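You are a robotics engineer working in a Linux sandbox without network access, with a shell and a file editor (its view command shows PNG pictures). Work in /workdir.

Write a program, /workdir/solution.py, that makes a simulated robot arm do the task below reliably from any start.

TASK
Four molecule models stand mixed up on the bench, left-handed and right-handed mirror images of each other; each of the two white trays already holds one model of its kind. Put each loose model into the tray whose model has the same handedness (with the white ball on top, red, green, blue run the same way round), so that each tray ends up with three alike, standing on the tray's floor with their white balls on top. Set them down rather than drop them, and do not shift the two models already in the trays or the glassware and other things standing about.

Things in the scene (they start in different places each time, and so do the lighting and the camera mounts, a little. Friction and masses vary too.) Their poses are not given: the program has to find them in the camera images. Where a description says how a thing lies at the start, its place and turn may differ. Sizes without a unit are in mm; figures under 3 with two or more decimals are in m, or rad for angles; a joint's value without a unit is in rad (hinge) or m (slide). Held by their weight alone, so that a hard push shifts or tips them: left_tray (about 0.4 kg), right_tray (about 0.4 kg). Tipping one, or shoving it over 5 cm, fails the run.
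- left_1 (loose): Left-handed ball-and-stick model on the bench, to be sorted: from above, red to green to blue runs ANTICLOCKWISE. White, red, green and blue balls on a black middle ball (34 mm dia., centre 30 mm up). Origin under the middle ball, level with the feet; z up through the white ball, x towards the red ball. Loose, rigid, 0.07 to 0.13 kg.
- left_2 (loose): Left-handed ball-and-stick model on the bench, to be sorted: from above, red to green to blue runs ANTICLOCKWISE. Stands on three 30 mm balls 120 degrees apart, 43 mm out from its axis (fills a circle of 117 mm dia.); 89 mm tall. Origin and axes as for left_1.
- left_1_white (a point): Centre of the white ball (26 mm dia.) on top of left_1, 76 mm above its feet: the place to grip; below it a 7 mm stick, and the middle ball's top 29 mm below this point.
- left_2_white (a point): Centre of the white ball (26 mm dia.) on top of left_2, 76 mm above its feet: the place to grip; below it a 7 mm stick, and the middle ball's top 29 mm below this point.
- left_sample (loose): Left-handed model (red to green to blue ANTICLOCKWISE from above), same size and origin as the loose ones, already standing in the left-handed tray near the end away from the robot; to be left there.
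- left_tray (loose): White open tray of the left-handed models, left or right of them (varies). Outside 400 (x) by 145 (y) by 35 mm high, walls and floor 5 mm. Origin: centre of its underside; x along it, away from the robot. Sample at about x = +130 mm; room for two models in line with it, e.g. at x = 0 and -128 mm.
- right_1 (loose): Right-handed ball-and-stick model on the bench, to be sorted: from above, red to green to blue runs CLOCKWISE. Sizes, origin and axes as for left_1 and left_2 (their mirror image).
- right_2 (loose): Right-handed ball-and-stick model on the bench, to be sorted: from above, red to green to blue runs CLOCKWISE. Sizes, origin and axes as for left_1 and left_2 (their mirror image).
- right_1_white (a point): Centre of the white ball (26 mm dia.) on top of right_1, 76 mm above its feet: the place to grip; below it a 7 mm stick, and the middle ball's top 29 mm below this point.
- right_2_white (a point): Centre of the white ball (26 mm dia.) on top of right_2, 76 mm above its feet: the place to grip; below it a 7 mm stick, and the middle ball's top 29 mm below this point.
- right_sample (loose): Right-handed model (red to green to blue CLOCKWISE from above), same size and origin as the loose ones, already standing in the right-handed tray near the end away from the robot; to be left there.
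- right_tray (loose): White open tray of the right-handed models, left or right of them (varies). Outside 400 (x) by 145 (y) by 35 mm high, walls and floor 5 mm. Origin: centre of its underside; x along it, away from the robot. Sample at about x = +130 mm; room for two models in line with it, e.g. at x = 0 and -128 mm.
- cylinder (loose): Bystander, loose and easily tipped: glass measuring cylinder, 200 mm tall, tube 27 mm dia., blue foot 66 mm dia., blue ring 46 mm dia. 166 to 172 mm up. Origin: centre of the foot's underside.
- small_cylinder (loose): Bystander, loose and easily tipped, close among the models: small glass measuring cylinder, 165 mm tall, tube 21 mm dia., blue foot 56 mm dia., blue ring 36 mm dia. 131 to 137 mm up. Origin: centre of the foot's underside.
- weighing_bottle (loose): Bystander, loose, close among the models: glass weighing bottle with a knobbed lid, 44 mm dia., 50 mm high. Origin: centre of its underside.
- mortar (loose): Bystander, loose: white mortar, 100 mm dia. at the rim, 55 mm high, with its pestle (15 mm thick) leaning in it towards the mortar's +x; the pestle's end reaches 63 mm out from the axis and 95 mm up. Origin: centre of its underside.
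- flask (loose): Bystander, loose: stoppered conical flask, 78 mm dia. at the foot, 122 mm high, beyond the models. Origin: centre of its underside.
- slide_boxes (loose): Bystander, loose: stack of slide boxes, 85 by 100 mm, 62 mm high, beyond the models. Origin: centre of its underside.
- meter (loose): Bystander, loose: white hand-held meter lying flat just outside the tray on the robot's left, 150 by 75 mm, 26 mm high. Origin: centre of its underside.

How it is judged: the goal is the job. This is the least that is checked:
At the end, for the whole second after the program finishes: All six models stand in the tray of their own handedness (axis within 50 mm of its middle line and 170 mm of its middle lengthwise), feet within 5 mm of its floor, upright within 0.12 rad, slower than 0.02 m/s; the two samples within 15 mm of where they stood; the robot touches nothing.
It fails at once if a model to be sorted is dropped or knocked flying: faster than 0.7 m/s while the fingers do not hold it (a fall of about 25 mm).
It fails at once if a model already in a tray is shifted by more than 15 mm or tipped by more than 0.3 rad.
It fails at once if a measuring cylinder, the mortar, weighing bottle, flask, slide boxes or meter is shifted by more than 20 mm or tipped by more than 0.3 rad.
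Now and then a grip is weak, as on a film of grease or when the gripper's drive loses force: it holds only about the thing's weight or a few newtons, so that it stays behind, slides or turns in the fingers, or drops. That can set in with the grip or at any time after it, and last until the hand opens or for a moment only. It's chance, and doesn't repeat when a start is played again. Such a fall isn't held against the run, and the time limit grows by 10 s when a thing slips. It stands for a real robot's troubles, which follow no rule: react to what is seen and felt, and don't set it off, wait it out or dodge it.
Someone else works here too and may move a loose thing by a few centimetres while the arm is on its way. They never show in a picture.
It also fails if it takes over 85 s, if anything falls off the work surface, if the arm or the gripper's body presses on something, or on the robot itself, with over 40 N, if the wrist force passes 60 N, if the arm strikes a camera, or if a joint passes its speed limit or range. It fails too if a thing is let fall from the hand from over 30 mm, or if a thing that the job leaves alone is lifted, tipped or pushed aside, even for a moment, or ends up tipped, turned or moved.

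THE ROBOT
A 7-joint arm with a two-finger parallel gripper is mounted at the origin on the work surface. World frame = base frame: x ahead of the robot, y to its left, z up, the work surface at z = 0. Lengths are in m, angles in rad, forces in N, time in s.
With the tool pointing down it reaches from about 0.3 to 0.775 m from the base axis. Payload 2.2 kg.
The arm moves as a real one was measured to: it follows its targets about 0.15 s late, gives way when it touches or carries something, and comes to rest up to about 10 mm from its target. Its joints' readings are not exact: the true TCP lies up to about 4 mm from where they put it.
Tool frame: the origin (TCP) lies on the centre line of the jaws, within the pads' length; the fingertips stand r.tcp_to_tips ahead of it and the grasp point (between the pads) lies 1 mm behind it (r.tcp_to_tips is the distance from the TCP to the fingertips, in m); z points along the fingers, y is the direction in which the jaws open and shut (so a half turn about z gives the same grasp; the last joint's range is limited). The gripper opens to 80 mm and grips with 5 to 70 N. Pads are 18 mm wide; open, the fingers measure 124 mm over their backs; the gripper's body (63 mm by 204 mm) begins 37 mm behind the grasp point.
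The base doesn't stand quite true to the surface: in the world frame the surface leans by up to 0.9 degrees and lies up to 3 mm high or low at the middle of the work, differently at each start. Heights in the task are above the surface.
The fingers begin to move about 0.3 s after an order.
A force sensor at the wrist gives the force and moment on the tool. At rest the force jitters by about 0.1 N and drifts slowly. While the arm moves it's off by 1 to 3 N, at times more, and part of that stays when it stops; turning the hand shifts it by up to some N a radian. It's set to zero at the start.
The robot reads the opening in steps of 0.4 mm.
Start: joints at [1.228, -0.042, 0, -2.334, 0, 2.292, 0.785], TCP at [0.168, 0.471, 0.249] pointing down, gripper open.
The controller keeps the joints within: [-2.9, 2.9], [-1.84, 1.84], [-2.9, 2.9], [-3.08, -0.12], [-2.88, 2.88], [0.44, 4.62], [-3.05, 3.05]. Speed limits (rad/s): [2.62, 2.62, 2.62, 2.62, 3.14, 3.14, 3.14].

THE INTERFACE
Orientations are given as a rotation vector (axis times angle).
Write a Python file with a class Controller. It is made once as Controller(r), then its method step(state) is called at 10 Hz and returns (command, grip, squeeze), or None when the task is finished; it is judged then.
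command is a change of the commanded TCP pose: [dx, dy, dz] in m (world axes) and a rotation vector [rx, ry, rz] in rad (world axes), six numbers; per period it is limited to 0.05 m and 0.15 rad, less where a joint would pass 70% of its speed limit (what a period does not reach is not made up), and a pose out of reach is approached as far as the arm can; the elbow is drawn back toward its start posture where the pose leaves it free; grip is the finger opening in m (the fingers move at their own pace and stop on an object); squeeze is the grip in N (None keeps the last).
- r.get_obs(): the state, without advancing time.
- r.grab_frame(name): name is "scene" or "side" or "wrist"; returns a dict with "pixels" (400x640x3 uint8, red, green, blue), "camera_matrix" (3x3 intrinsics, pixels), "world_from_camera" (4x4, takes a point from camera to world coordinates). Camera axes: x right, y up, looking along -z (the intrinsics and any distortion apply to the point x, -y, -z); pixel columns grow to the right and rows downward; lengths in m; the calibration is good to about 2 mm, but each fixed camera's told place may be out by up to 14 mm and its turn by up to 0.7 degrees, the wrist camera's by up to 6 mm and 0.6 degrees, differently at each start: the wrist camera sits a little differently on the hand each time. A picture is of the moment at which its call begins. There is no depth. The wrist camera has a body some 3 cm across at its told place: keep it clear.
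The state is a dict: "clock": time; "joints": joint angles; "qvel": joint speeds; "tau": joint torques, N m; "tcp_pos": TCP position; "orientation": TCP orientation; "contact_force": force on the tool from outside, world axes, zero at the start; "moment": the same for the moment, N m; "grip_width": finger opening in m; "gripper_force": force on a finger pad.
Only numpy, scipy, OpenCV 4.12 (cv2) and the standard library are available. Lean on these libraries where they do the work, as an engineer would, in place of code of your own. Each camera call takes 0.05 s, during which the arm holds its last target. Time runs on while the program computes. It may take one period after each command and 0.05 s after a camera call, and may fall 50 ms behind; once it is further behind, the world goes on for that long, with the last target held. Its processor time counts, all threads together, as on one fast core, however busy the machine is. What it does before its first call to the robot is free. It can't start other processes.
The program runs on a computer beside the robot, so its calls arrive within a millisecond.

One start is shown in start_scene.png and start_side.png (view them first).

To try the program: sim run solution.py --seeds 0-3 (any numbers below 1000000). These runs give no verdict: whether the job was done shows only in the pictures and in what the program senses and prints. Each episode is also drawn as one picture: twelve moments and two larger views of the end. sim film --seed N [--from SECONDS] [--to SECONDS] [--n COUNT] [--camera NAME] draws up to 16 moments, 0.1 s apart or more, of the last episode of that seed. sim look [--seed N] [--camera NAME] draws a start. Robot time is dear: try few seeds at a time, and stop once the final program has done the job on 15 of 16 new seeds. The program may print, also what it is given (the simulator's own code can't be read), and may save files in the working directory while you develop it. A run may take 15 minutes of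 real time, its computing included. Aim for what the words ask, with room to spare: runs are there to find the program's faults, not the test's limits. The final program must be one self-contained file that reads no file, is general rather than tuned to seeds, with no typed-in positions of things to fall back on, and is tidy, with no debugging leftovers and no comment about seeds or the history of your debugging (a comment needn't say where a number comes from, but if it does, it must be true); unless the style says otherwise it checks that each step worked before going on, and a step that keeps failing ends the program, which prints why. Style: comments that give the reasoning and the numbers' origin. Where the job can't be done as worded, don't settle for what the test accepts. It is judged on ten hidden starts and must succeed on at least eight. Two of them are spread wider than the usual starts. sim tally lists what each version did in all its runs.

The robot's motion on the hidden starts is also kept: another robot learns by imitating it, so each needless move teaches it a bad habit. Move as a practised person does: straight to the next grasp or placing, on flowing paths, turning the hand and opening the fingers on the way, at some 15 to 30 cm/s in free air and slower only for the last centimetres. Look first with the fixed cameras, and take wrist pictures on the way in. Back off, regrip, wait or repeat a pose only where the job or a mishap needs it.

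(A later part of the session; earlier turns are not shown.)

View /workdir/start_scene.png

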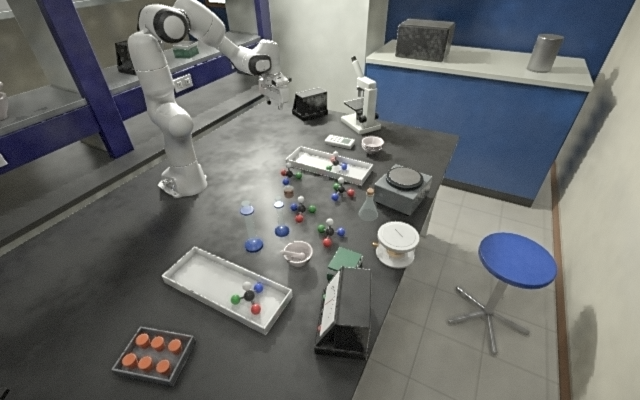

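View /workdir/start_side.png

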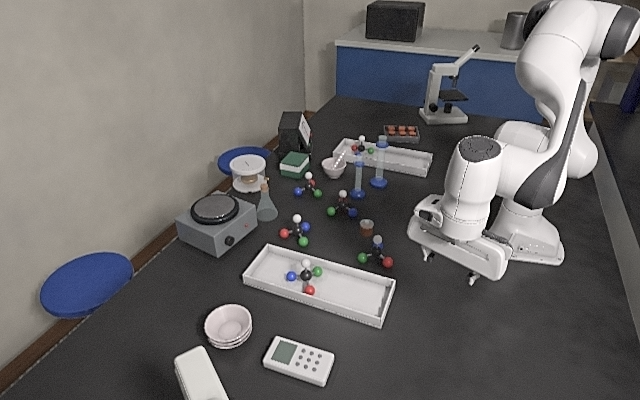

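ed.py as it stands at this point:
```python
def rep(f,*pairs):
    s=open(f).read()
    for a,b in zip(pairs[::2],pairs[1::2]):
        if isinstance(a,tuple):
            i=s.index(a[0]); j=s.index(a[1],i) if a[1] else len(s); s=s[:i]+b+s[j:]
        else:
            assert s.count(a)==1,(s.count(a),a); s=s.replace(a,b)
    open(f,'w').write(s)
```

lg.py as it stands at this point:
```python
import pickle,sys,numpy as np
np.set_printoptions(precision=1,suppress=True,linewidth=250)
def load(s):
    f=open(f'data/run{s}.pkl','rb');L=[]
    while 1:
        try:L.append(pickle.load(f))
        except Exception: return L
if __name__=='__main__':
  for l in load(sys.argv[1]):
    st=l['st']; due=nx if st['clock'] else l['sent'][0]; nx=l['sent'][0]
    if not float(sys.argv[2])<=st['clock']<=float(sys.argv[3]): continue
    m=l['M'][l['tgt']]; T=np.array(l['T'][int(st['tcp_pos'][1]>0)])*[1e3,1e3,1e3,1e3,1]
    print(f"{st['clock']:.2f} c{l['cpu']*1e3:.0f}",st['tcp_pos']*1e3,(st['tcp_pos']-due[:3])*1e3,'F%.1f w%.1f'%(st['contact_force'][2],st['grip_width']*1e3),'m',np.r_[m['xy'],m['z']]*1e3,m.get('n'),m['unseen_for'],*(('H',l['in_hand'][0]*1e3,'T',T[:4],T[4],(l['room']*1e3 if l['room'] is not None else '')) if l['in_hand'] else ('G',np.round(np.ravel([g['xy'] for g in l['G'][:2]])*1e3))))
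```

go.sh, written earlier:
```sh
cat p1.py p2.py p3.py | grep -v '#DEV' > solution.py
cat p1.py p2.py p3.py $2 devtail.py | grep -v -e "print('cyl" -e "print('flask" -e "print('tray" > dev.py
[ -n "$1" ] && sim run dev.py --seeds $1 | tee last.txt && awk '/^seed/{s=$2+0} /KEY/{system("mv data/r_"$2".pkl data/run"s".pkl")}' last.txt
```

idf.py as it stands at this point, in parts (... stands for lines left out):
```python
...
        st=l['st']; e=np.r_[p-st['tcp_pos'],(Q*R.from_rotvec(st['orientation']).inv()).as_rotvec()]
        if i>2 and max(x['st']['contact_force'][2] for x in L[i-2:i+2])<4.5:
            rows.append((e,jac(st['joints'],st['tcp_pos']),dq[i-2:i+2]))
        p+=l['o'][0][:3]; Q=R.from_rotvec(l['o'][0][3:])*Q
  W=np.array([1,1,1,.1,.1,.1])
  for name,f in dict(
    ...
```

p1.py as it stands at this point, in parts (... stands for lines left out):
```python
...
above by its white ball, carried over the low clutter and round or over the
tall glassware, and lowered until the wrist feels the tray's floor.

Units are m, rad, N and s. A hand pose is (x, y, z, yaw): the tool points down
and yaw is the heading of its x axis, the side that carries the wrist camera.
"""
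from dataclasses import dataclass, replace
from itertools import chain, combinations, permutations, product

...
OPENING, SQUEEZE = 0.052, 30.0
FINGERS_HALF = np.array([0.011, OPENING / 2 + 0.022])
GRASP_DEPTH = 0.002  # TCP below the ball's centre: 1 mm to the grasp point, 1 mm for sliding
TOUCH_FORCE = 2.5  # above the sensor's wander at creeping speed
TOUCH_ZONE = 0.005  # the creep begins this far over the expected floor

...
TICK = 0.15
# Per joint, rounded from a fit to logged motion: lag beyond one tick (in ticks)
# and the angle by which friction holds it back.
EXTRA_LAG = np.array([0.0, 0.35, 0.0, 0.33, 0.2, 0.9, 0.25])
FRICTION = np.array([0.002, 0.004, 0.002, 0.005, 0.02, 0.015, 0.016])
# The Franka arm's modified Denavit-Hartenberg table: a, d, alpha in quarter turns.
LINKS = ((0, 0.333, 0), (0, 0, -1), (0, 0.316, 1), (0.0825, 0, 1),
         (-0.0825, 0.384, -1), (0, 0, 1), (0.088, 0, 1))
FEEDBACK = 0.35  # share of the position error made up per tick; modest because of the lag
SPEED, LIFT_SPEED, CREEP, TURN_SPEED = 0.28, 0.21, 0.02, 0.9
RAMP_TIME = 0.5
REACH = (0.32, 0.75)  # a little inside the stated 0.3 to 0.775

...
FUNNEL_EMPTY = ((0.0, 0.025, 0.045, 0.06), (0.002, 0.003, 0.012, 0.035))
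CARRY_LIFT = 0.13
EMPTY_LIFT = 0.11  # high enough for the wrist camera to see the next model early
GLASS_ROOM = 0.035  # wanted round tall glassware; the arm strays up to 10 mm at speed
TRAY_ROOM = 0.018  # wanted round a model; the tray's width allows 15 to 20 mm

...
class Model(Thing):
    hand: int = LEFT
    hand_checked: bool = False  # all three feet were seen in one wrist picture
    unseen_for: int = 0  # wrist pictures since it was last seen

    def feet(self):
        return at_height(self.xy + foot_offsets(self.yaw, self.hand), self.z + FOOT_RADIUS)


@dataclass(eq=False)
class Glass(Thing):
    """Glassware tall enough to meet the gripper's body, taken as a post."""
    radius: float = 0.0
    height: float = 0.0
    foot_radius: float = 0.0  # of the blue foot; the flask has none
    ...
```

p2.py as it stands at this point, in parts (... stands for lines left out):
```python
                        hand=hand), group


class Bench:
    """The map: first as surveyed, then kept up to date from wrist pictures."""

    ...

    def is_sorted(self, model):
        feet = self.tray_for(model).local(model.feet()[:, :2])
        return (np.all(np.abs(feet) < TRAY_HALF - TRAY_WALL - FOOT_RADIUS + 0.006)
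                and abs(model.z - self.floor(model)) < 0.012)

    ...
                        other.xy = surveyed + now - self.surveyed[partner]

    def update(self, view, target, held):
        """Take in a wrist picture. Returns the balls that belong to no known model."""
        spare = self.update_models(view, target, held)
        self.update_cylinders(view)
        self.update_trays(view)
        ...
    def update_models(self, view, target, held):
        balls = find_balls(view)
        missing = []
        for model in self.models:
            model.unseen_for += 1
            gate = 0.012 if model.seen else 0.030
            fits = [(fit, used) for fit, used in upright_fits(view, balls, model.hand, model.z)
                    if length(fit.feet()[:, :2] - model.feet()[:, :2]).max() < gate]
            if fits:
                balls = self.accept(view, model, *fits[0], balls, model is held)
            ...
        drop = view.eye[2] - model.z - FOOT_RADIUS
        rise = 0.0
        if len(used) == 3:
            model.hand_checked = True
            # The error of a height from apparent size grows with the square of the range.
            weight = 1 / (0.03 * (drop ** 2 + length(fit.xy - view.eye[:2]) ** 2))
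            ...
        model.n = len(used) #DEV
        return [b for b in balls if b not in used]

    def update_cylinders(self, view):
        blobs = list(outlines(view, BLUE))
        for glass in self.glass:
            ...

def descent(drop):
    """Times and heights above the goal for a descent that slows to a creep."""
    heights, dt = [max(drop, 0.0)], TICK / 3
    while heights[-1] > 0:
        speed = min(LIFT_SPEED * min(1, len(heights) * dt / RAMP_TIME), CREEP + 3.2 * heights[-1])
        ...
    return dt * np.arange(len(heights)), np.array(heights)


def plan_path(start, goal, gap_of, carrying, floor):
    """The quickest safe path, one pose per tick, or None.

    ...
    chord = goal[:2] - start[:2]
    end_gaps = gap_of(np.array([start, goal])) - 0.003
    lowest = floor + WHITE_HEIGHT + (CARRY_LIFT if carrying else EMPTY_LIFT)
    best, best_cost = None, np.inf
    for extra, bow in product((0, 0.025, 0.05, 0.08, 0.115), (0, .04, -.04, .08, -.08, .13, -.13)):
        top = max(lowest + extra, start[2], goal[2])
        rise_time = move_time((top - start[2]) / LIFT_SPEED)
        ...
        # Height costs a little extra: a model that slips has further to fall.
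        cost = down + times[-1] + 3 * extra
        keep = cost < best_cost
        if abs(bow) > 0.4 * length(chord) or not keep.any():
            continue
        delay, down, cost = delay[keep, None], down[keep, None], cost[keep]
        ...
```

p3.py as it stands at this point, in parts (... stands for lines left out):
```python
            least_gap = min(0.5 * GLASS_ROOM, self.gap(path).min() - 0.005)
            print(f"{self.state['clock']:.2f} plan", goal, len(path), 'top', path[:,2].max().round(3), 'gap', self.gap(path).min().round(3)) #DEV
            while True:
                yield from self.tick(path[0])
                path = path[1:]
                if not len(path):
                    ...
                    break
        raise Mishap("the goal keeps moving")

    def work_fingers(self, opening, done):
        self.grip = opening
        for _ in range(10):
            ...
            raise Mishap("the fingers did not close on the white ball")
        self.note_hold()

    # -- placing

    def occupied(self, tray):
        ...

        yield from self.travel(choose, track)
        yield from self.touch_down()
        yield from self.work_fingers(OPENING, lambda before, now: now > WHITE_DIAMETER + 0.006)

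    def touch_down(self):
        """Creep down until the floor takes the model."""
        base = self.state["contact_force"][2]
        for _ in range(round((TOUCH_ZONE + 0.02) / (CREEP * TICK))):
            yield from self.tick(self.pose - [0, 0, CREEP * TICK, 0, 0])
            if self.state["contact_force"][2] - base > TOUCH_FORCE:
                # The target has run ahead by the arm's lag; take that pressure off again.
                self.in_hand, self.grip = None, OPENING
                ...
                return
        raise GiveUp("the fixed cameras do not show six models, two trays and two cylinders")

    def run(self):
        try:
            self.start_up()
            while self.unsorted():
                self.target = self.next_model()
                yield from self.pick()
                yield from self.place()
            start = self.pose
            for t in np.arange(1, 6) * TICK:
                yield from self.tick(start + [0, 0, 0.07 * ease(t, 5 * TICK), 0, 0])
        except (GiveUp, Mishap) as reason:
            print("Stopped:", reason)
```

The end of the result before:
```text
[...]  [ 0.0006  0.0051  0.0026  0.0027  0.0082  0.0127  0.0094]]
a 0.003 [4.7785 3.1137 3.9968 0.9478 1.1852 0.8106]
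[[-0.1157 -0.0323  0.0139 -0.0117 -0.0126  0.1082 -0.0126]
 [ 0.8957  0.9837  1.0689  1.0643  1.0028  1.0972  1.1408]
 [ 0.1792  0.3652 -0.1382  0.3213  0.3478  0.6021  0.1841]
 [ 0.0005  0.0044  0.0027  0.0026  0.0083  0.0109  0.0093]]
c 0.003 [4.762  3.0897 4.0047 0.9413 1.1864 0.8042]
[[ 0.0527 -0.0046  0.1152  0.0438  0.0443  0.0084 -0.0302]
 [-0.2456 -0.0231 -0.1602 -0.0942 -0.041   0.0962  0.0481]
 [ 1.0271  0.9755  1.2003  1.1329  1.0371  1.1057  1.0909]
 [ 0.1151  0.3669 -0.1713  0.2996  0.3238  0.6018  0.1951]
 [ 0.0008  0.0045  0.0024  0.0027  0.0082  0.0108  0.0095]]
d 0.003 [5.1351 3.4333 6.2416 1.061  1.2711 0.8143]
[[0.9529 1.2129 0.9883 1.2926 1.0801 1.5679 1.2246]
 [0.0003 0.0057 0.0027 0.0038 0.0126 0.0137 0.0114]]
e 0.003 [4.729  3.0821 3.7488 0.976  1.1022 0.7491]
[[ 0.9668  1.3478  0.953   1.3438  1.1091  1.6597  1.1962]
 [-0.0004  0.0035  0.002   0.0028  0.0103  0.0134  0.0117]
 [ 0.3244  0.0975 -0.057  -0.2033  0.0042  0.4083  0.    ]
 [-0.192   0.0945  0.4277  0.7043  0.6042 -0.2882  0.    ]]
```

```bash
cd /workdir; python3 - <<'E'
from ed import rep
rep('idf.py',"p+=l['o'][0][:3]; Q=R.from_rotvec(l['o'][0][3:])*Q","c=l['o'][0];p+=c[:3]/max(1,np.linalg.norm(c[:3])/.05); Q=R.from_rotvec(c[3:]/max(1,np.linalg.norm(c[3:])/.15))*Q")
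E
python3 idf.py 6
```

```text
b 0.003 [4.848  3.0067 4.0427 0.9857 1.2625 0.7857]
[[ 0.9491  1.2242  0.9845  1.3048  1.2945  1.6023  1.2709]
 [ 0.1435  0.1987 -0.0514  0.1721  0.1474  0.2445  0.0953]
 [ 0.0003  0.0051  0.0023  0.0026  0.0078  0.0126  0.0095]]
a 0.003 [4.7767 3.0089 3.8998 0.9352 1.1888 0.7877]
[[-0.1023 -0.0476  0.0317 -0.02    0.0065  0.1016  0.005 ]
 [ 0.8917  0.9969  1.0345  1.0724  1.0887  1.104   1.1174]
 [ 0.181   0.3567 -0.071   0.3223  0.2784  0.5985  0.1955]
 [ 0.0002  0.0045  0.0022  0.0025  0.0081  0.0108  0.0094]]
c 0.003 [4.756  2.9872 3.9155 0.9323 1.1901 0.7824]
[[ 0.0363 -0.0153  0.1099  0.0335  0.0012  0.0011 -0.0355]
 [-0.2023 -0.018  -0.1324 -0.0833  0.0265  0.1025  0.0761]
 [ 0.9991  0.9707  1.1543  1.1251  1.1001  1.1009  1.0587]
 [ 0.1272  0.3652 -0.0993  0.3063  0.2601  0.6019  0.2118]
 [ 0.0004  0.0046  0.0019  0.0026  0.008   0.0107  0.0096]]
d 0.003 [5.0951 3.357  6.253  1.055  1.2763 0.7997]
[[0.9509 1.2082 1.02   1.2939 1.1497 1.5624 1.2354]
 [0.0002 0.0057 0.0025 0.0038 0.0118 0.0137 0.0113]]
e 0.003 [4.7071 2.9556 3.6629 0.96   1.1044 0.7371]
[[ 0.976   1.3398  0.992   1.3448  1.1765  1.654   1.2133]
 [-0.0006  0.0035  0.0017  0.0027  0.0098  0.0134  0.0116]
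 [ 0.313   0.0849 -0.0441 -0.21    0.0136  0.3857  0.    ]
 [-0.1775  0.1177  0.424   0.7087  0.6052 -0.2711  0.    ]]
```

```bash
cd /workdir; python3 - <<'E'
from ed import rep
rep('idf.py',("    b=lambda","   for v0"),'''    b=lambda J,d,v:[J*d[2],J*d[3],J*np.tanh(d[2]/v)],
    c=lambda J,d,v:[J*d[2],J*d[3],J*np.tanh(d[2]/v)]+[J*(d[2]-d[1])[k] for k in (0,1,3)],
    d=lambda J,d,v:[J*d[2],J*np.tanh(d[2]/v)]+[J*(d[2])[k]*(np.arange(7)!=k) for k in (0,1,3)],
    e=lambda J,d,v:[J*d[2],J*np.tanh(d[2]/v)]+[J*(d[3]-d[1])[k] for k in (0,1,3)],
    f=lambda J,d,v:[J*d[2],J*np.tanh(d[2]/v)]+[J*(d[3]-d[2])[k] for k in (0,1,3)]).items():
''')
E
python3 idf.py 6; grep -n "def tick" -A24 p3.py
```

```text
b 0.003 [4.7703 3.0404 3.9691 0.9358 1.1839 0.8071]
[[ 0.7601  0.9309  1.0852  1.0454  1.0896  1.2074  1.1274]
 [ 0.2448  0.4003 -0.0879  0.3344  0.2637  0.5086  0.1858]
 [-0.0002  0.0041  0.0021  0.0025  0.0096  0.0137  0.0099]]
c 0.003 [4.5033 2.8918 3.721  0.9107 1.1519 0.7421]
[[ 0.7917  0.9329  1.0845  1.0413  1.0246  1.1889  1.0363]
 [ 0.1783  0.3774 -0.073   0.3256  0.2594  0.6428  0.2781]
 [ 0.      0.0045  0.0023  0.0032  0.0109  0.0097  0.0107]
 [ 0.1682 -0.0581 -0.0538 -0.1107 -0.2181  0.1387  0.0511]
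 [-0.0957  0.1452  0.0864  0.2703 -0.0502 -0.4998 -0.0646]
 [ 0.1567  0.1043 -0.1364 -0.0273  0.0622  0.5178  0.042 ]]
d 0.003 [3.7973 2.863  5.6786 1.0384 1.5846 0.6996]
[[ 1.3001  1.3433  1.0725  1.1755  1.1828  1.5046  1.4313]
 [ 0.0008  0.005   0.0021  0.0044  0.0105  0.0133  0.0137]
 [-0.      0.0475 -0.3351  0.1226 -0.2261 -0.039  -0.225 ]
 [-0.0903 -0.      0.0805  0.3231 -0.0461 -0.3511  0.0194]
 [-0.2301  0.1306  0.2621  0.     -0.1212  0.4867  0.0943]]
e 0.003 [4.8533 3.0082 4.0001 1.0043 1.253  0.7615]
[[ 0.95    1.2233  0.9918  1.3038  1.2016  1.5497  1.2037]
 [ 0.0002  0.005   0.0023  0.0025  0.0102  0.0143  0.0116]
 [ 0.27   -0.0293 -0.1496 -0.055  -0.0142  0.0024  0.1451]
 [-0.0658  0.2577  0.0578  0.1335 -0.0239  0.0517 -0.0297]
 [ 0.076  -0.0263 -0.0653  0.0905  0.0463 -0.1265  0.016 ]]
f 0.003 [4.8048 3.0334 3.8637 0.9913 1.2762 0.7602]
[[ 0.9928  1.3344  1.0144  1.3802  1.2348  1.6419  1.2425]
 [-0.0001  0.0037  0.0021  0.0019  0.0112  0.0161  0.0121]
 [ 0.3767  0.0135 -0.1907 -0.0284  0.1206 -0.1365  0.1983]
 [-0.1173  0.459   0.1031  0.1233 -0.0354  0.2709 -0.0437]
 [ 0.1007 -0.1493 -0.0802  0.1471  0.0773 -0.4245  0.0258]]
72:    def tick(self, pose, gain=FEEDBACK):
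73-        """Command the next pose, then look.
74-
75-        Left alone, the joints' friction and unequal lags take the hand up to
76-        10 mm off its path. A lead makes up for them, so that the hand is due
77-        one tick behind its targets, and a trim takes out the error that is left.
78-        """
79-        due, last, new = ((p[:3], orientation(p)) for p in (*self.sent, pose))
80-        move = twist(*last, *new)
81-        arm = jacobian(self.state["joints"], self.state["tcp_pos"])
82-        joint_move = np.linalg.pinv(arm, rcond=0.02) @ move
83-        lead = arm @ (EXTRA_LAG * joint_move + FRICTION * np.tanh(joint_move / 0.004))
84-        error = twist(self.state["tcp_pos"], self.tool(), *due)
85-        # What the trim has learnt is stale some 10 cm further on.
86-        trim = self.trim * np.exp(-length(move[:3]) / 0.1) + gain * error
87-        command = move + lead - self.lead + trim - self.trim
88-        self.sent, self.lead, self.trim = (self.pose, pose.copy()), lead, trim
89-        yield command, self.grip, self.squeeze
90-        if self.in_hand and self.state["grip_width"] < WHITE_DIAMETER - 0.006:
91-            raise Mishap("it slipped out of the fingers")
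92-        self.look()
93-
94-    def travel(self, choose_goal, track_goal=None):
95-        """Move to the pose from choose_goal(), following track_goal(goal) as the
96-        pictures come in. Plans anew if the path cannot safely be bent to suit."""
```

```bash
cd /workdir; python3 - <<'E'
from ed import rep
rep('p1.py',"[0.0, 0.35, 0.0, 0.33, 0.2, 0.9, 0.25]","[0.05, 0.33, 0.0, 0.35, 0.25, 0.7, 0.25]","[0.002, 0.004, 0.002, 0.005, 0.02, 0.015, 0.016]","[0.001, 0.0045, 0.002, 0.003, 0.014, 0.014, 0.012]",
"0.28, 0.21, 0.02, 0.9","0.26, 0.20, 0.02, 0.8","RAMP_TIME = 0.5","RAMP_TIME = 0.55",
"    unseen_for: int = 0  # wrist pictures since it was last seen\n","    unseen_for: int = 0  # wrist pictures since it was last seen\n    lost: bool = False  # after a mishap, until it is known to stand upright\n    axis: np.ndarray = None  # towards the white ball, if it was found leaning or lying\n",
'''self.z + FOOT_RADIUS)

''','''self.z + FOOT_RADIUS)

    def white(self):
        axis = [0, 0, 1] if self.axis is None else self.axis
        return np.r_[self.xy, self.z + BLACK_HEIGHT] + (WHITE_HEIGHT - BLACK_HEIGHT) * np.array(axis)

''',
("A hand pose is",'"""\nfrom'),'''A hand pose is (x, y, z, yaw, lean): yaw is the
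heading of the tool's x axis, the side that carries the wrist camera, and lean
tips the hand from upright towards that side (only for a model that has fallen).
''')
rep('p2.py','''class Bench:''','''def free_fits(view, balls, hand):
    """Every way in which a red, a green and a blue ball make one model in any
    attitude, as (misfit, model). Its place is then that of its middle ball."""
    for group in product(*([b for b in balls if b.colour == k] for k in (RED, GREEN, BLUE))):
        rays, guess = np.array([b.ray for b in group]), np.array([b.distance for b in group])

        def misfit(distances):
            """In units of the likely error: 0.5 mm in spacing, 3 % in apparent size."""
            points = rays * distances[:, None]
            return np.r_[(length(points - np.roll(points, 1, 0)) - FOOT_SPACING) / 0.0005,
                         (distances / guess - 1) / 0.03]

        if np.abs(misfit(guess)).max() > 60:
            continue
        fit = least_squares(misfit, guess)
        feet = view.eye + rays * fit.x[:, None]
        axis = hand * unit(np.cross(feet[GREEN] - feet[RED], feet[BLUE] - feet[RED]))
        middle = feet.mean(0) + (BLACK_HEIGHT - FOOT_RADIUS) * axis
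        if fit.cost < 5:
            yield fit.cost, Model(middle[:2], heading(feet[RED] - middle), middle[2] - BLACK_HEIGHT,
                                  hand=hand, axis=axis)


class Bench:''',
"        return (np.all(np.abs(feet)","        return (not model.lost\n                and np.all(np.abs(feet)",
'''        for model in self.models:
            model.unseen_for += 1
''','''        for model in self.models:
            if model.lost:
                continue
            model.unseen_for += 1
''',"            model.hand_checked = True","            model.hand, model.hand_checked = fit.hand, True",
'''Take in a wrist picture. Returns the balls that belong to no known model."""
        spare = self''','''Take in a wrist picture. Returns the balls that belong to no known model."""
        spare = self''',
'''    def update_cylinders(''','''    def find_lost(self, view, balls, model):
        """Look for a lost model among unclaimed balls. Two are not enough here:
        a model on its side also has two coloured balls on the bench."""
        hands = (model.hand,) if model.hand_checked else (LEFT, RIGHT)
        fits = [fit for hand in hands
                for fit, used in upright_fits(view, balls, hand, self.height(model.xy))
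                if len(used) == 3 and abs(fit.z - self.floor(fit)) < 0.006]
        fits += [fit for _, fit in sorted(free_fits(view, balls, model.hand), key=lambda f: f[0])]
        if fits:
            fit = fits[0]
            model.xy, model.yaw, model.z, model.hand = fit.xy, fit.yaw, fit.z, fit.hand
            model.axis, model.lost, model.unseen_for = fit.axis, fit.axis is not None, 0
        return bool(fits)

    def update_cylinders(''',
("    heights, dt = [max","def plan_path"),'''    heights, speed, dt = [max(drop, 0.0)], 0.0, TICK / 3
    while heights[-1] > 0:
        # Lagging a little behind the wanted speed rounds off its corners.
        wanted = min(LIFT_SPEED * min(1, len(heights) * dt / RAMP_TIME), CREEP + 2.2 * heights[-1])
        speed += 0.45 * (wanted - speed)
        heights.append(max(heights[-1] - speed * dt, 0.0))
    return dt * np.arange(len(heights)), np.array(heights)


''',"2.3 * bow","3 * bow","0.4 * length(chord)","0.3 * length(chord)",
'''product((0, 0.025, 0.05, 0.08, 0.115), (0, .04, -.04, .08, -.08, .13, -.13)):''','''product(extras, (0, 0.04, -0.04, 0.08, -0.08, 0.13, -0.13)):''',
'''    best, best_cost = None''','''    # A short hop to a model already in view may stay lower.
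    extras = (-0.11, -0.07, -0.04) * bool(length(chord) < 0.06) + (0, 0.025, 0.05, 0.08, 0.115)
    best, best_cost = None''',"3 * extra","3 * max(extra, 0)")
rep('p3.py',"def tick(self, pose, gain=FEEDBACK):","def tick(self, pose, then=None, gain=FEEDBACK):","Command the next pose, then look.","Command the next pose (`then` is the one after it, if any) and take a picture.",
("        due, last, new =","        error = twist"),'''        due, last, new, later = ((p[:3], orientation(p))
                                 for p in (*self.sent, pose, pose if then is None else then))
        move = twist(*last, *new)
        arm = jacobian(self.state["joints"], self.state["tcp_pos"])
        to_joints = np.linalg.pinv(arm, rcond=0.02)
        lead = arm @ (EXTRA_LAG * (to_joints @ twist(*new, *later))
                      + FRICTION * np.tanh(to_joints @ move / 0.004))
''',
'''        self.sent, self.lead, self.trim = (self.pose, pose.copy()), lead, trim
        yield command,''','''        # What exceeds the robot's limits per period is carried over to the next tick.
        allowed = command / max(1, length(command[:3]) / 0.05, length(command[3:]) / 0.15)
        self.sent, self.lead, self.trim = (self.pose, pose.copy()), lead + allowed - command, trim
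        yield allowed,''',
"yield from self.tick(path[0])","yield from self.tick(*path[:2])",
("    def work_fingers","    # -- placing"),'''    def glide(self, change, duration):
        """A short straight move where there is nothing to steer round."""
        times = np.arange(1, np.ceil(duration / TICK) + 1) * TICK
        path = self.pose + np.outer(ease(times, duration), change)
        for i in range(len(path)):
            yield from self.tick(*path[i:i + 2])

    def work_fingers(self, opening, done):
        """Hold still, without trimming against the contact, until done(width)."""
        self.grip = opening
        for _ in range(10):
            if done(self.state["grip_width"]):
                return
            yield from self.tick(self.pose, gain=0.0)
        raise Mishap("the fingers stopped short")

    # -- picking

    def best_yaw(self, points):
        """Of the poses at points(yaws), the one clear of the glass with the least turning."""
        yaws = self.pose[3] + steps(5.5, 0.05)
        poses = np.column_stack([np.broadcast_to(points(yaws), (len(yaws), 3)), yaws, 0 * yaws])
        score = np.minimum(self.gap(poses), GLASS_ROOM) - 0.006 * np.abs(yaws - self.pose[3])
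        return poses[np.argmax(np.where(yaw_allowed(poses), score, -np.inf))]

    def grasp_point(self):
        point = self.target.white() - [0, 0, GRASP_DEPTH]
        # For a white ball lying on the floor: keep the fingertips off it.
        point[2] = max(point[2], self.bench.floor(self.target) + 0.016)
        return point

    def grasp_pose(self):
        axis = self.target.axis
        if axis is None:
            return self.best_yaw(lambda yaws: self.grasp_point())
        # The jaws go square to the plane of the tilt, so that the model can swing
        # upright between them. The hand leans the model's way, enough for its body
        # to clear the raised foot; the camera goes on the high side if it can.
        lean = min(np.arccos(axis[2]), MAX_LEAN)
        poses = np.array([[*self.grasp_point(), heading(axis) + k * np.pi, lean * (-1.0) ** k]
                          for k in range(-2, 3)])
        score = np.minimum(self.gap(poses), GLASS_ROOM) - 0.02 * poses[:, 4]
        return poses[np.argmax(np.where(yaw_allowed(poses), score, -np.inf))]

    def pick(self):
        model = self.target

        def choose():
            pose = self.grasp_pose()
            if self.gap(pose) < 0.003:
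                raise Mishap("the glassware leaves no room for the hand")
            return pose

        def track(goal):
            closing_in = 0.01 < self.pose[2] - goal[2] < 0.06 and length(self.pose[:2] - goal[:2]) < 0.02
            if closing_in and model.unseen_for > 2:
                raise Mishap("it is not where it was")
            return np.r_[self.grasp_point(), goal[3:]]

        yield from self.travel(choose, track)
        for _ in range(8):
            miss = self.grasp_point() - self.state["tcp_pos"]
            if length(miss[:2]) > 0.012:
                raise Mishap("it moved as the hand came down")
            if length(miss[:2]) < 0.0035 and abs(miss[2]) < 0.010:
                break
            yield from self.tick(np.r_[self.grasp_point(), self.pose[3:]])
        # The pads reach the ball after four ticks; the arm settles meanwhile.
        self.grip, self.squeeze = 0.0, SQUEEZE if model.axis is None else LIGHT_SQUEEZE
        for _ in range(3):
            yield from self.tick(self.pose)
        yield from self.work_fingers(0.0, lambda width: width < WHITE_DIAMETER + 0.002)
        if self.state["grip_width"] < HELD_WIDTH:
            raise Mishap("the fingers missed the white ball")
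        self.note_hold()

    def stand_up(self):
        """Draw a fallen model's white ball up over its middle. The light grip
        lets it swing onto its feet, and setting it down levels it."""
        model = self.target
        standing = self.bench.floor(model) + WHITE_HEIGHT
        hanging = np.r_[model.xy, max(standing, self.pose[2]) + 0.04, self.pose[3], 0.0]
        yield from self.glide(hanging - self.pose, 1.8)
        for _ in range(3):
            yield from self.tick(self.pose)
        model.xy, model.z = self.state["tcp_pos"][:2], self.state["tcp_pos"][2] - WHITE_HEIGHT
        yaw = hanging_yaw(self.view, self.spare_balls, model)
        if yaw is None:
            raise Mishap("it does not hang upright")
        model.yaw, model.axis, model.lost = yaw, None, False
        self.note_hold()

    def recover(self):
        """Open the hand and find the target again, whichever way up it is."""
        model = self.target
        if self.in_hand and self.state["grip_width"] >= HELD_WIDTH:
            raise GiveUp("the model in the hand cannot be brought to its tray")
        # One that stayed behind is still standing; one that fell may have tumbled.
        model.lost = model.lost or model.unseen_for > 0 or model.z > self.bench.floor(model) + 0.012
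        self.in_hand = None
        yield from self.work_fingers(OPENING, lambda width: width > OPENING - 0.01)
        if not model.lost and model.unseen_for == 0:
            return
        model.lost, site = True, model.xy
        if self.bench.find_lost(self.view, self.spare_balls, model):
            return
        # With the camera nearly overhead no ball hides another; then wider views.
        for z, ahead in ((0.20, 0.04), (0.33, 0.03), (0.33, -0.06), (0.33, 0.13)):
            yield from self.travel(lambda: self.best_yaw(
                lambda yaws: at_height(site - turned([ahead, 0], yaws), z)))
            if self.bench.find_lost(self.view, self.spare_balls, model):
                return
        raise GiveUp("a model is nowhere to be seen")

''',
"lambda before, now: now > WHITE_DIAMETER + 0.006","lambda width: width > WHITE_DIAMETER + 0.003",
'''            yield from self.tick(self.pose - [0, 0, CREEP * TICK, 0, 0])
''','''            yield from self.tick(self.pose - creep, self.pose - 2 * creep)
''','''        base = self.state["contact_force"][2]
''','''        base, creep = self.state["contact_force"][2], np.array([0, 0, CREEP * TICK, 0, 0])
''',
("    def run(self)",None),'''    def run(self):
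        try:
            self.start_up()
            failures = Counter()
            while self.unsorted():
                self.target = self.next_model()
                try:
                    yield from self.pick()
                    if self.target.axis is not None:
                        yield from self.stand_up()
                    yield from self.place()
                except Mishap as mishap:
                    print(f"{self.state['clock']:.1f} s, trouble with a model: {mishap}")
                    failures[self.target] += 1
                    if failures[self.target] == ATTEMPTS:
                        raise GiveUp(f"{ATTEMPTS} attempts at one model failed")
                    yield from self.recover()
                    print('  found', self.state['clock'], self.target.xy, self.target.z, self.target.axis) #DEV
                if not self.unsorted():
                    # The pictures on the way up are the last check of the tray.
                    yield from self.glide([0, 0, max(PARKING_HEIGHT - self.pose[2], 0), 0, 0], 0.9)
            print("All models stand in their trays.")
        except (GiveUp, Mishap) as reason:
            print("Stopped:", reason)
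''',"WHITE_DIAMETER - 0.006:\n            raise Mishap(\"it slipped","HELD_WIDTH:\n            raise Mishap(\"it slipped",
'''WHITE_DIAMETER + 0.003)
''','''WHITE_DIAMETER + 0.003)
        if not self.bench.is_sorted(model):
            raise Mishap("it does not stand on the tray's floor")
''')
rep('p2.py','class Bench:','''def hanging_yaw(view, balls, model):
    """Yaw of a model that hangs roughly upright from the hand, or None."""
    for ball in balls:
        foot = view.eye + ball.ray * ball.distance - np.r_[model.xy, model.z + FOOT_RADIUS]
        if abs(foot[2]) < 0.025 and abs(length(foot[:2]) - FOOT_REACH) < 0.025:
            return heading(foot) - model.hand * 2 * np.pi / 3 * ball.colour
    return None


class Bench:''')
rep('p1.py',"from dataclasses","from collections import Counter\nfrom dataclasses","TOUCH_FORCE = ","""HELD_WIDTH = 0.021  # the gripped ball reads 24.6 mm; below this it is on its way out
LIGHT_SQUEEZE = 5.0  # the least there is: the ball turns in the pads under the model's weight
MAX_LEAN = 0.4
ATTEMPTS = 5  # per model
TOUCH_FORCE = ""","GLASS_ROOM = ","PARKING_HEIGHT = 0.15\nGLASS_ROOM = ")
E
bash go.sh 0-5 | grep -v -e END -e KEY; python3 lg.py 4 2.5 10
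```

```text
seed 0: ran (34.78 s, 0.33 s of it while the program computed)
  peaks (forces smoothed over 0.04 s; joint_speed as a share of its limit): {'wrist_N': 6.83, 'joint_speed': 0.44}
  printed:
    0.00 plan [0.459 0.021 0.074 1.228 0.   ] 22 top 0.248 gap 0.042
      spot [-0.04  -0.01  -0.552] 0.0184 [[-0.125  0.01   0.495]] [0.103]
    4.42 plan [0.52  0.284 0.088 0.704 0.   ] 26 top 0.326 gap 0.045
    9.22 plan [ 0.654 -0.049  0.079  0.704  0.   ] 21 top 0.24 gap 0.036
      spot [ 0.04   0.01  -1.588] 0.0195 [[-0.12  -0.01  -0.541]] [0.139]
    13.12 plan [ 0.491 -0.42   0.088  0.355  0.   ] 22 top 0.235 gap 0.038
    17.32 plan [ 0.609 -0.211  0.078  0.355  0.   ] 15 top 0.186 gap 0.183
      spot [-0.06  -0.01  -2.522] 0.0175 [] [0.129 0.031]
    20.32 plan [ 0.402 -0.436  0.088  0.355  0.   ] 20 top 0.234 gap 0.184
    24.22 plan [ 0.428 -0.233  0.08   0.355  0.   ] 14 top 0.183 gap 0.261
      spot [-0.125  0.01  -1.649] 0.0181 [] [-0.038  0.103]
    27.07 plan [0.427 0.319 0.092 1.053 0.   ] 30 top 0.326 gap 0.039
    All models stand in their trays.
seed 1: ran (33.46 s, 0.36 s of it while the program computed)
  peaks (forces smoothed over 0.04 s; joint_speed as a share of its limit): {'wrist_N': 8.75, 'joint_speed': 0.42}
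  printed:
    0.00 plan [ 0.549 -0.009  0.074 -0.822 -0.   ] 26 top 0.248 gap 0.029
      spot [0.015 0.01  2.72 ] 0.0173 [[-0.125  0.01   2.546]] [0.114]
    5.03 plan [ 0.506 -0.366  0.094 -0.997 -0.   ] 22 top 0.239 gap 0.028
    9.38 plan [ 0.37  -0.226  0.081 -0.997 -0.   ] 14 top 0.187 gap 0.199
      spot [-0.115  0.01  -1.555] 0.0195 [] [0.114 0.013]
    12.23 plan [ 0.373 -0.375  0.09  -0.647 -0.   ] 17 top 0.226 gap 0.199
    15.68 plan [ 0.686 -0.137  0.074 -0.647 -0.   ] 20 top 0.193 gap 0.036
      spot [0.015 0.01  2.711] 0.0176 [[-0.125  0.01   2.536]] [0.103]
    19.43 plan [ 0.539  0.346  0.09  -0.997 -0.   ] 29 top 0.328 gap 0.017
    24.76 plan [ 0.606  0.145  0.079 -1.647 -0.   ] 14 top 0.186 gap 0.037
      spot [-0.075 -0.01   1.62 ] 0.0192 [] [0.011 0.103]
    27.61 plan [ 0.455  0.32   0.091 -0.948 -0.   ] 18 top 0.235 gap 0.032
    All models stand in their trays.
seed 2: ran (34.55 s, 0.4 s of it while the program computed)
  peaks (forces smoothed over 0.04 s; joint_speed as a share of its limit): {'wrist_N': 7.87, 'joint_speed': 0.37}; upsets: ['left_1 was moved 19 mm at 11.2 s']
  printed:
    0.00 plan [0.519 0.198 0.074 1.228 0.   ] 19 top 0.248 gap 0.084
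      spot [ 0.01   0.01  -1.604] 0.0195 [[-0.12  -0.01  -2.651]] [0.125]
    3.98 plan [ 0.508 -0.409  0.086  1.577  0.   ] 31 top 0.323 gap 0.037
    9.59 plan [ 0.602 -0.161  0.077  1.227  0.   ] 16 top 0.186 gap 0.036
      spot [-0.085 -0.01  -2.647] 0.0195 [] [0.124 0.005]
    12.74 plan [ 0.406 -0.426  0.084  1.576  0.   ] 21 top 0.231 gap 0.031
    16.79 plan [ 0.471 -0.152  0.075  1.576  0.   ] 16 top 0.184 gap 0.045
      spot [-0.005 -0.01  -2.531] 0.0179 [[-0.12   0.01  -1.484]] [0.098]
    19.94 plan [0.488 0.328 0.087 1.227 0.   ] 28 top 0.322 gap 0.036
    25.10 plan [0.677 0.139 0.081 1.827 0.   ] 16 top 0.19 gap 0.037
      spot [-0.065  0.01   2.627] 0.0195 [] [0.026 0.124]
    28.25 plan [0.405 0.351 0.089 1.478 0.   ] 21 top 0.236 gap 0.034
    All models stand in their trays.
seed 3: ran (33.67 s, 0.28 s of it while the program computed)
  peaks (forces smoothed over 0.04 s; joint_speed as a share of its limit): {'wrist_N': 7.45, 'joint_speed': 0.38}; upsets: ['left_1 was moved 25 mm at 2.1 s']
  printed:
    0.00 plan [ 0.675 -0.171  0.074  1.228  0.   ] 29 top 0.248 gap 0.074
      spot [ 0.005 -0.01  -2.69 ] 0.0184 [[-0.125  0.01  -3.737]] [0.115]
    5.47 plan [ 0.431 -0.418  0.084  1.577  0.   ] 21 top 0.232 gap 0.144
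    9.68 plan [ 0.51  -0.23   0.074  1.577  0.   ] 14 top 0.179 gap 0.197
      spot [-0.085  0.01   0.508] 0.0195 [] [0.116 0.005]
    12.53 plan [ 0.336 -0.408  0.081  2.101  0.   ] 19 top 0.228 gap 0.195
    16.43 plan [ 0.548 -0.038  0.075  2.001  0.   ] 20 top 0.185 gap 0.031
      spot [-0.015  0.01   0.473] 0.0192 [[-0.12 -0.01  1.52]] [0.103]
    20.18 plan [0.458 0.347 0.087 1.652 0.   ] 24 top 0.232 gap 0.03
    24.68 plan [0.54  0.214 0.075 1.702 0.   ] 14 top 0.182 gap 0.036
      spot [-0.115 -0.01   1.566] 0.0195 [] [-0.023  0.098]
    27.52 plan [0.366 0.32  0.085 2.574 0.   ] 19 top 0.207 gap 0.035
    All models stand in their trays.
seed 4: ran (37.88 s, 0.28 s of it while the program computed)
  peaks (forces smoothed over 0.04 s; joint_speed as a share of its limit): {'wrist_N': 9.98, 'joint_speed': 0.36}
  printed:
    0.00 plan [0.486 0.168 0.074 1.228 0.   ] 19 top 0.248 gap 0.173
      spot [ 0.05  -0.01  -0.579] 0.019 [[-0.12  -0.01  -0.579]] [0.139]
    3.98 plan [ 0.489 -0.398  0.089  1.403  0.   ] 27 top 0.212 gap 0.056
      spot [ 0.055 -0.01  -0.605] 0.0181 [[-0.12  -0.01  -0.605]] [0.15]
    7.43 plan [ 0.478 -0.396  0.093  1.403  0.   ] 6 top 0.125 gap 0.174
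    9.23 plan [ 0.553 -0.216  0.077 -1.997 -0.   ] 38 top 0.219 gap 0.035
      spot [-0.06   0.01  -1.589] 0.0195 [] [0.125 0.027]
    15.68 plan [ 0.391 -0.38   0.095 -2.521 -0.   ] 18 top 0.239 gap 0.037
    19.28 plan [ 0.507 -0.045  0.081 -1.271 -0.   ] 20 top 0.194 gap 0.025
      spot [0.035 0.01  0.546] 0.0185 [[-0.12   0.01   0.546]] [0.124]
    23.03 plan [ 0.48   0.456  0.089 -1.097 -0.   ] 25 top 0.236 gap 0.015
    27.68 plan [ 0.659  0.129  0.078 -1.097 -0.   ] 19 top 0.192 gap 0.05
      spot [-0.06  -0.01   1.579] 0.0181 [] [0.025 0.126]
    31.28 plan [ 0.381  0.433  0.093 -0.224 -0.   ] 23 top 0.239 gap 0.048
    All models stand in their trays.
seed 5: ran (35.09 s, 0.34 s of it while the program computed)
  peaks (forces smoothed over 0.04 s; joint_speed as a share of its limit): {'wrist_N': 13.7, 'joint_speed': 0.34}
  printed:
    0.00 plan [ 0.666 -0.003  0.074  1.228  0.   ] 27 top 0.248 gap 0.037
      spot [ 0.02   0.01  -1.551] 0.0187 [[-0.12   0.01  -1.551]] [0.109]
    5.17 plan [0.577 0.355 0.089 0.879 0.   ] 21 top 0.234 gap 0.049
    9.07 plan [0.613 0.18  0.078 0.879 0.   ] 15 top 0.187 gap 0.05
      spot [ 0.035 -0.01   1.641] 0.0184 [[-0.125 -0.01   1.641]] [0.132]
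    12.07 plan [ 0.467 -0.412  0.081  1.228  0.   ] 29 top 0.321 gap 0.036
      spot [ 0.055 -0.01   1.632] 0.0188 [[-0.125 -0.01   1.632]] [0.152]
    15.74 plan [ 0.457 -0.421  0.083  1.228  0.   ] 7 top 0.128 gap 0.223
    17.84 plan [ 0.574 -0.228  0.075  1.028  0.   ] 15 top 0.18 gap 0.036
      spot [-0.06   0.01  -1.572] 0.0195 [] [0.128 0.03 ]
    20.84 plan [ 0.366 -0.397  0.082  1.203  0.   ] 19 top 0.229 gap 0.037
    24.74 plan [ 0.41  -0.251  0.074  1.203  0.   ] 14 top 0.178 gap 0.116
      spot [-0.125 -0.01  -2.589] 0.0184 [] [0.011 0.099]
    27.59 plan [0.439 0.329 0.092 1.552 0.   ] 28 top 0.233 gap 0.052
    All models stand in their trays.
seed 0 drawn, picture: /workdir/pics/film_35_0.png
seed 1 drawn, picture: /workdir/pics/film_35_1.png
seed 2 drawn, picture: /workdir/pics/film_35_2.png
seed 3 drawn, picture: /workdir/pics/film_35_3.png
seed 4 drawn, picture: /workdir/pics/film_35_4.png
seed 5 drawn, picture: /workdir/pics/film_35_5.png
6 run
2.63 c27 [495.7 161.3 132.5] [ 0.2 -5.5 -0.9] F0.4 w52.2 m [496.7 165.3   8.6] 3 0 G [ 660. -162.  585.  -96.]
2.78 c17 [495.2 161.6 111.1] [-1.4 -3.9 -3.3] F-0.5 w52.2 m [496.9 165.2   8.5] 3 0 G [ 660. -162.  585.  -96.]
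2.93 c18 [494.2 165.4  98.4] [-2.5  0.1 -1.8] F0.1 w52.2 m [497.  165.2   8.4] 3 0 G [ 660. -162.  585.  -96.]
3.08 c16 [495.3 166.5  91.8] [-1.6  1.3  1.2] F-0.7 w52.2 m [497.  165.2   8.2] 3 0 G [ 660. -162.  585.  -96.]
3.23 c15 [495.9 166.1  87.7] [-1.   0.9  3.3] F-0.4 w52.2 m [497.  165.2   8.2] 3 0 G [ 660. -162.  585.  -96.]
3.38 c15 [496.  165.4  85.1] [-1.   0.2  2.9] F0.2 w52.2 m [497.  165.2   8.2] 3 0 G [ 660. -162.  585.  -96.]
3.53 c17 [495.7 165.2  84.3] [-1.3  0.   2.1] F0.1 w52.2 m [497.  165.1   8.1] 3 0 G [ 660. -162.  585.  -96.]
3.68 c17 [495.5 165.6  83.9] [-1.5  0.4  1.6] F-0.1 w45.7 m [497. 165.   8.] 3 0 G [ 660. -162.  585.  -96.]
3.83 c15 [495.9 166.   83.4] [-1.1  0.8  1.2] F0.2 w31.4 m [496.9 165.3   7.9] 3 0 G [ 660. -162.  585.  -96.]
3.98 c61 [496.1 166.2  83.1] [-0.9  1.   0.8] F3.1 w24.6 m [496.4 165.5   8. ] 3 0 H [-1.1  1.4 75. ] T [444.9 443.7  45.    9.4] 0.0 
4.13 c16 [496.5 166.4  83.1] [-0.5  1.2  0.8] F2.9 w24.6 m [496.7 165.8   8. ] 3 0 H [-1.1  1.3 75.1] T [444.9 443.7  45.    9.4] 0.0 [94.1 18.8 19.9]
4.28 c18 [496.8 166.5  83.2] [-0.2  1.4 -0.8] F-0.6 w24.6 m [497.1 166.1   8. ] 3 0 H [-0.9  1.2 75.1] T [444.9 443.7  45.    9.4] 0.0 [94.2 18.7 19.7]
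4.43 c14 [497.7 167.3  88.1] [ 0.7  2.1 -6.8] F-1.9 w24.6 m [498.5 166.3  13. ] 3 0 H [-0.8  1.3 75.1] T [444.9 443.7  45.    9.4] 0.0 [94.1 18.8 19.8]
4.58 c16 [498.3 170.3 108.8] [ 1.3  5.2 -9. ] F-3.1 w24.6 m [498.9 169.4  33.8] 3 0 H [-0.7  1.3 75. ] T [444.9 443.7  45.    9.4] 0.0 [94.1 18.8 19.9]
4.73 c22 [498.5 170.7 143.8] [ 1.5  5.6 -3.6] F-0.7 w24.6 m [499.1 170.1  68.7] 3 0 H [-0.6  1.3 75. ] T [444.9 443.7  45.    9.2] 0.0 [96.2 18.8 21.7]
4.88 c27 [497.3 165.1 179.4] [1.3 2.4 2.5] F1.3 w24.6 m [497.9 164.6 104.3] 3 0 H [-0.6  1.3 75.1] T [444.9 443.7  45.    9.8] 0.0 [96.1 18.8 21.7]
5.03 c28 [492.9 147.9 202.2] [ 1.4 -0.8  2.5] F0.1 w24.6 m [494.  146.8 127.2] 3 0 H [-0.7  1.3 75. ] T [444.9 443.7  45.    9.8] 0.0 [96.1 18.8 21.7]
5.18 c30 [484.6 117.3 208.5] [ 1.4 -2.4 -1.8] F-1.2 w24.6 m [485.7 115.9 133.7] 3 0 H [-0.5  1.3 74.8] T [444.9 443.7  45.    9.8] 0.0 [96.2 18.7 21.6]
5.33 c29 [476.3  80.4 209.1] [ 2.4 -2.  -2.6] F-0.8 w24.6 m [476.9  78.7 134.6] 3 0 H [-0.6  1.4 74.5] T [444.9 443.7  45.    9.8] 0.0 [96.1 18.8 21.6]
5.48 c20 [468.5  43.6 209.7] [ 2.6 -0.9 -1.6] F-1.9 w24.6 m [468.9  42.2 135.1] 3 0 H [-0.6  1.4 74.6] T [444.9 443.7  45.    9.8] 0.0 [96.1 18.9 21.6]
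5.63 c23 [461.4   7.1 210.1] [ 1.7  0.6 -0.9] F-0.4 w24.6 m [461.8   6.2 135.4] 3 0 H [-0.6  1.3 74.7] T [444.9 443.7  45.    9.8] 0.0 [96.2 18.7 21.7]
5.78 c25 [455.7 -30.2 210.5] [ 0.6  1.3 -0.2] F0.9 w24.6 m [456.3 -31.1 135.7] 3 0 H [-0.7  1.4 74.7] T [ 438.7 -393.6   45.     0. ] -1.0 [96.  18.9 21.5]
5.93 c24 [450.7 -68.5 210.3] [-1.2  1.5 -0.3] F-1.8 w24.6 m [451.3 -69.4 135.4] 3 0 H [-0.7  1.4 74.8] T [ 438.7 -393.6   45.     0. ] -1.0 [96.1 18.9 21.6]
6.08 c25 [ 445.2 -105.9  211.1] [-5.   2.7  1. ] F-0.3 w24.6 m [ 446.  -106.7  136.1] 3 0 H [-0.9  1.3 75. ] T [ 438.7 -393.6   45.     0. ] -1.0 [96.1 18.8 21.6]
6.23 c25 [ 442.8 -144.5  213.4] [-7.2  2.7  3.3] F-1.1 w24.6 m [ 444.2 -145.6  138.5] 3 0 H [-0.9  1.3 74.9] T [ 440.1 -391.5   45.     0. ] -1.0 [96.1 18.8 21.9]
6.38 c18 [ 445.2 -182.8  214. ] [-6.1  2.9  3.7] F-1.4 w24.6 m [ 447.  -184.   139.1] 3 0 H [-0.7  1.3 74.9] T [ 439.8 -390.6   45.     0. ] -1.0 [96.1 18.8 21.8]
6.53 c24 [ 451.6 -221.6  213.1] [-2.9  2.2  2.7] F-1.6 w24.6 m [ 453.8 -223.1  138.3] 3 0 H [-0.7  1.2 74.9] T [ 451.5 -386.4   30.     3.1] 5.13 [95.9 19.2 11.1]
6.68 c27 [ 458.  -259.8  211.3] [-0.9  1.7  0.8] F-1.2 w24.6 m [ 459.8 -261.6  136.5] 2 0 H [-0.7  1.  74.9] T [ 451.7 -390.4   60.     3.1] 10.25 [100.6  18.6  13. ]
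6.83 c26 [ 465.3 -297.8  210.1] [-1.1  0.4 -0.3] F-1.2 w24.6 m [ 466.9 -299.8  135.3] 2 0 H [-0.6  1.1 74.9] T [ 451.6 -389.4   60.     3.4] 8.29 [104.6  18.6  14.9]
6.98 c25 [ 472.4 -335.1  205. ] [-2.3  0.4  0.4] F0.3 w24.6 m [ 473.9 -336.9  130.6] 3 0 H [-0.1  1.2 74.4] T [ 450.6 -389.4   60.     4.7] 9.26 [108.7  18.7  18. ]
7.13 c24 [ 480.8 -367.   192. ] [-1.5  1.7  0.8] F-0.8 w24.6 m [ 482.4 -369.3  117.6] 2 0 H [-0.3  1.  74.4] T [ 448.5 -387.5   55.     6.1] 7.44 [112.6  18.6  23.3]
7.28 c22 [ 483.9 -386.6  168.9] [-1.7  2.6 -1.2] F0.2 w24.6 m [ 485.  -388.    94.7] 3 0 H [-0.1  1.3 74.3] T [ 448.5 -388.5   60.     7.6] 11.15 [112.6  18.6  22.8]
7.43 c49 [ 480.8 -393.   140. ] [-3.6  1.3 -4.7] F-2.2 w24.6 m [ 481.1 -393.2   65.7] 2 0 H [ 0.   1.6 74.3] T [ 423.6 -390.    65.     8.6] 10.12 [112.6  18.6  39.5]
7.58 c15 [ 477.8 -394.   118.9] [-1.9  1.2 -6.9] F-2.7 w24.6 m [ 477.4 -393.8   44.1] 3 0 H [-0.2  1.5 74.8] T [ 423.6 -390.    65.     8.6] 10.12 [89.6 18.1 24.7]
7.73 c17 [ 478.8 -397.4  118.8] [ 1.3 -1.2 -6.6] F-0.2 w24.6 m [ 479.1 -397.3   44. ] 2 0 H [-0.3  1.6 74.8] T [ 423.6 -390.    65.     8.6] 10.12 [89.6 18.1 24.5]
7.88 c24 [ 481.4 -398.7  119.9] [ 3.8 -2.7 -0.9] F-0.3 w24.6 m [ 482.3 -398.7   45.1] 2 0 H [-0.5  1.4 74.8] T [ 420.6 -390.2   70.     9.2] 8.08 [89.7 17.9 27.4]
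8.03 c16 [ 481.7 -396.   115.1] [ 4.1 -0.2  4.2] F0.1 w24.6 m [ 483.1 -395.9   40.4] 2 0 H [-0.6  1.3 74.8] T [ 420.6 -390.2   70.     9.2] 8.08 [89.7 17.9 27.4]
8.18 c15 [ 476.7 -393.4  106.1] [1.8 2.2 3.8] F-1.6 w24.6 m [ 478.1 -393.    30.7] 3 0 H [-0.6  1.2 75.4] T [ 420.6 -390.2   70.     9.2] 8.08 [89.9 17.7 27.2]
8.33 c16 [ 474.8 -392.5   99.3] [-0.2  3.   3.1] F-1.2 w24.6 m [ 476.4 -392.4   23.7] 3 0 H [-0.8  1.2 75.7] T [ 420.6 -390.2   70.     9.2] 8.08 [89.9 17.7 27.2]
8.48 c16 [ 474.5 -392.5   97. ] [-0.6  3.1  2.5] F-0.7 w24.6 m [ 476.  -392.8   21.3] 2 0 H [-1.2  1.2 75.7] T [ 420.6 -390.2   70.     9.2] 8.08 [89.9 17.7 27.2]
8.63 c19 [ 474.4 -393.7   94.3] [-0.7  1.9  2.8] F-1.1 w24.6 m [ 475.9 -394.1   18.7] 3 0 H [-0.8  1.1 75.6] T [ 420.6 -390.2   70.     9.2] 8.08 [89.9 17.7 27.2]
8.78 c16 [ 474.2 -394.9   90.5] [-0.9  0.7  2. ] F4.9 w24.6 m [ 475.2 -395.7   15.2] 3 0 G [ 656. -164.  582. -102.]
8.93 c19 [ 474.5 -395.2   90.3] [-0.6  0.4  4.8] F7.3 w24.6 m [ 475.3 -395.8   15.1] 3 0 G [ 656. -164.  582. -102.]
9.08 c14 [ 474.6 -395.6   90.5] [-0.5  0.   0.1] F3.9 w24.6 m [ 475.5 -396.2   15.2] 3 0 G [ 656. -164.  582. -102.]
9.23 c37 [ 474.6 -395.5   90. ] [-0.5  0.1 -0.4] F0.4 w31.0 m [ 552.5 -216.2    3.4] 2 16 G [ 656. -164.  582. -102.]
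9.38 c15 [ 473.9 -395.7   89.1] [-1.2 -0.1 -1.3] F0.2 w45.4 m [ 552.5 -216.2    3.4] 2 17 G [ 656. -164.  582. -102.]
9.53 c16 [ 474.6 -396.    89.9] [-0.4 -0.4 -2.2] F-0.1 w51.8 m [ 552.5 -216.2    3.4] 2 18 G [ 656. -164.  582. -102.]
9.68 c19 [ 476.1 -395.3   99.8] [ 0.9 -0.1 -3.3] F-0.0 w52.2 m [ 552.5 -216.2    3.4] 2 19 G [ 656. -164.  582. -102.]
9.83 c23 [ 478.  -392.7  123.9] [ 1.7  0.1 -2. ] F-0.8 w52.2 m [ 552.5 -216.2    3.4] 2 20 G [ 656. -164.  582. -102.]
9.98 c22 [ 480.1 -387.9  157.1] [1.8 0.1 1.7] F1.8 w52.2 m [ 552.5 -216.2    3.4] 2 21 G [ 656. -164.  582. -102.]
```

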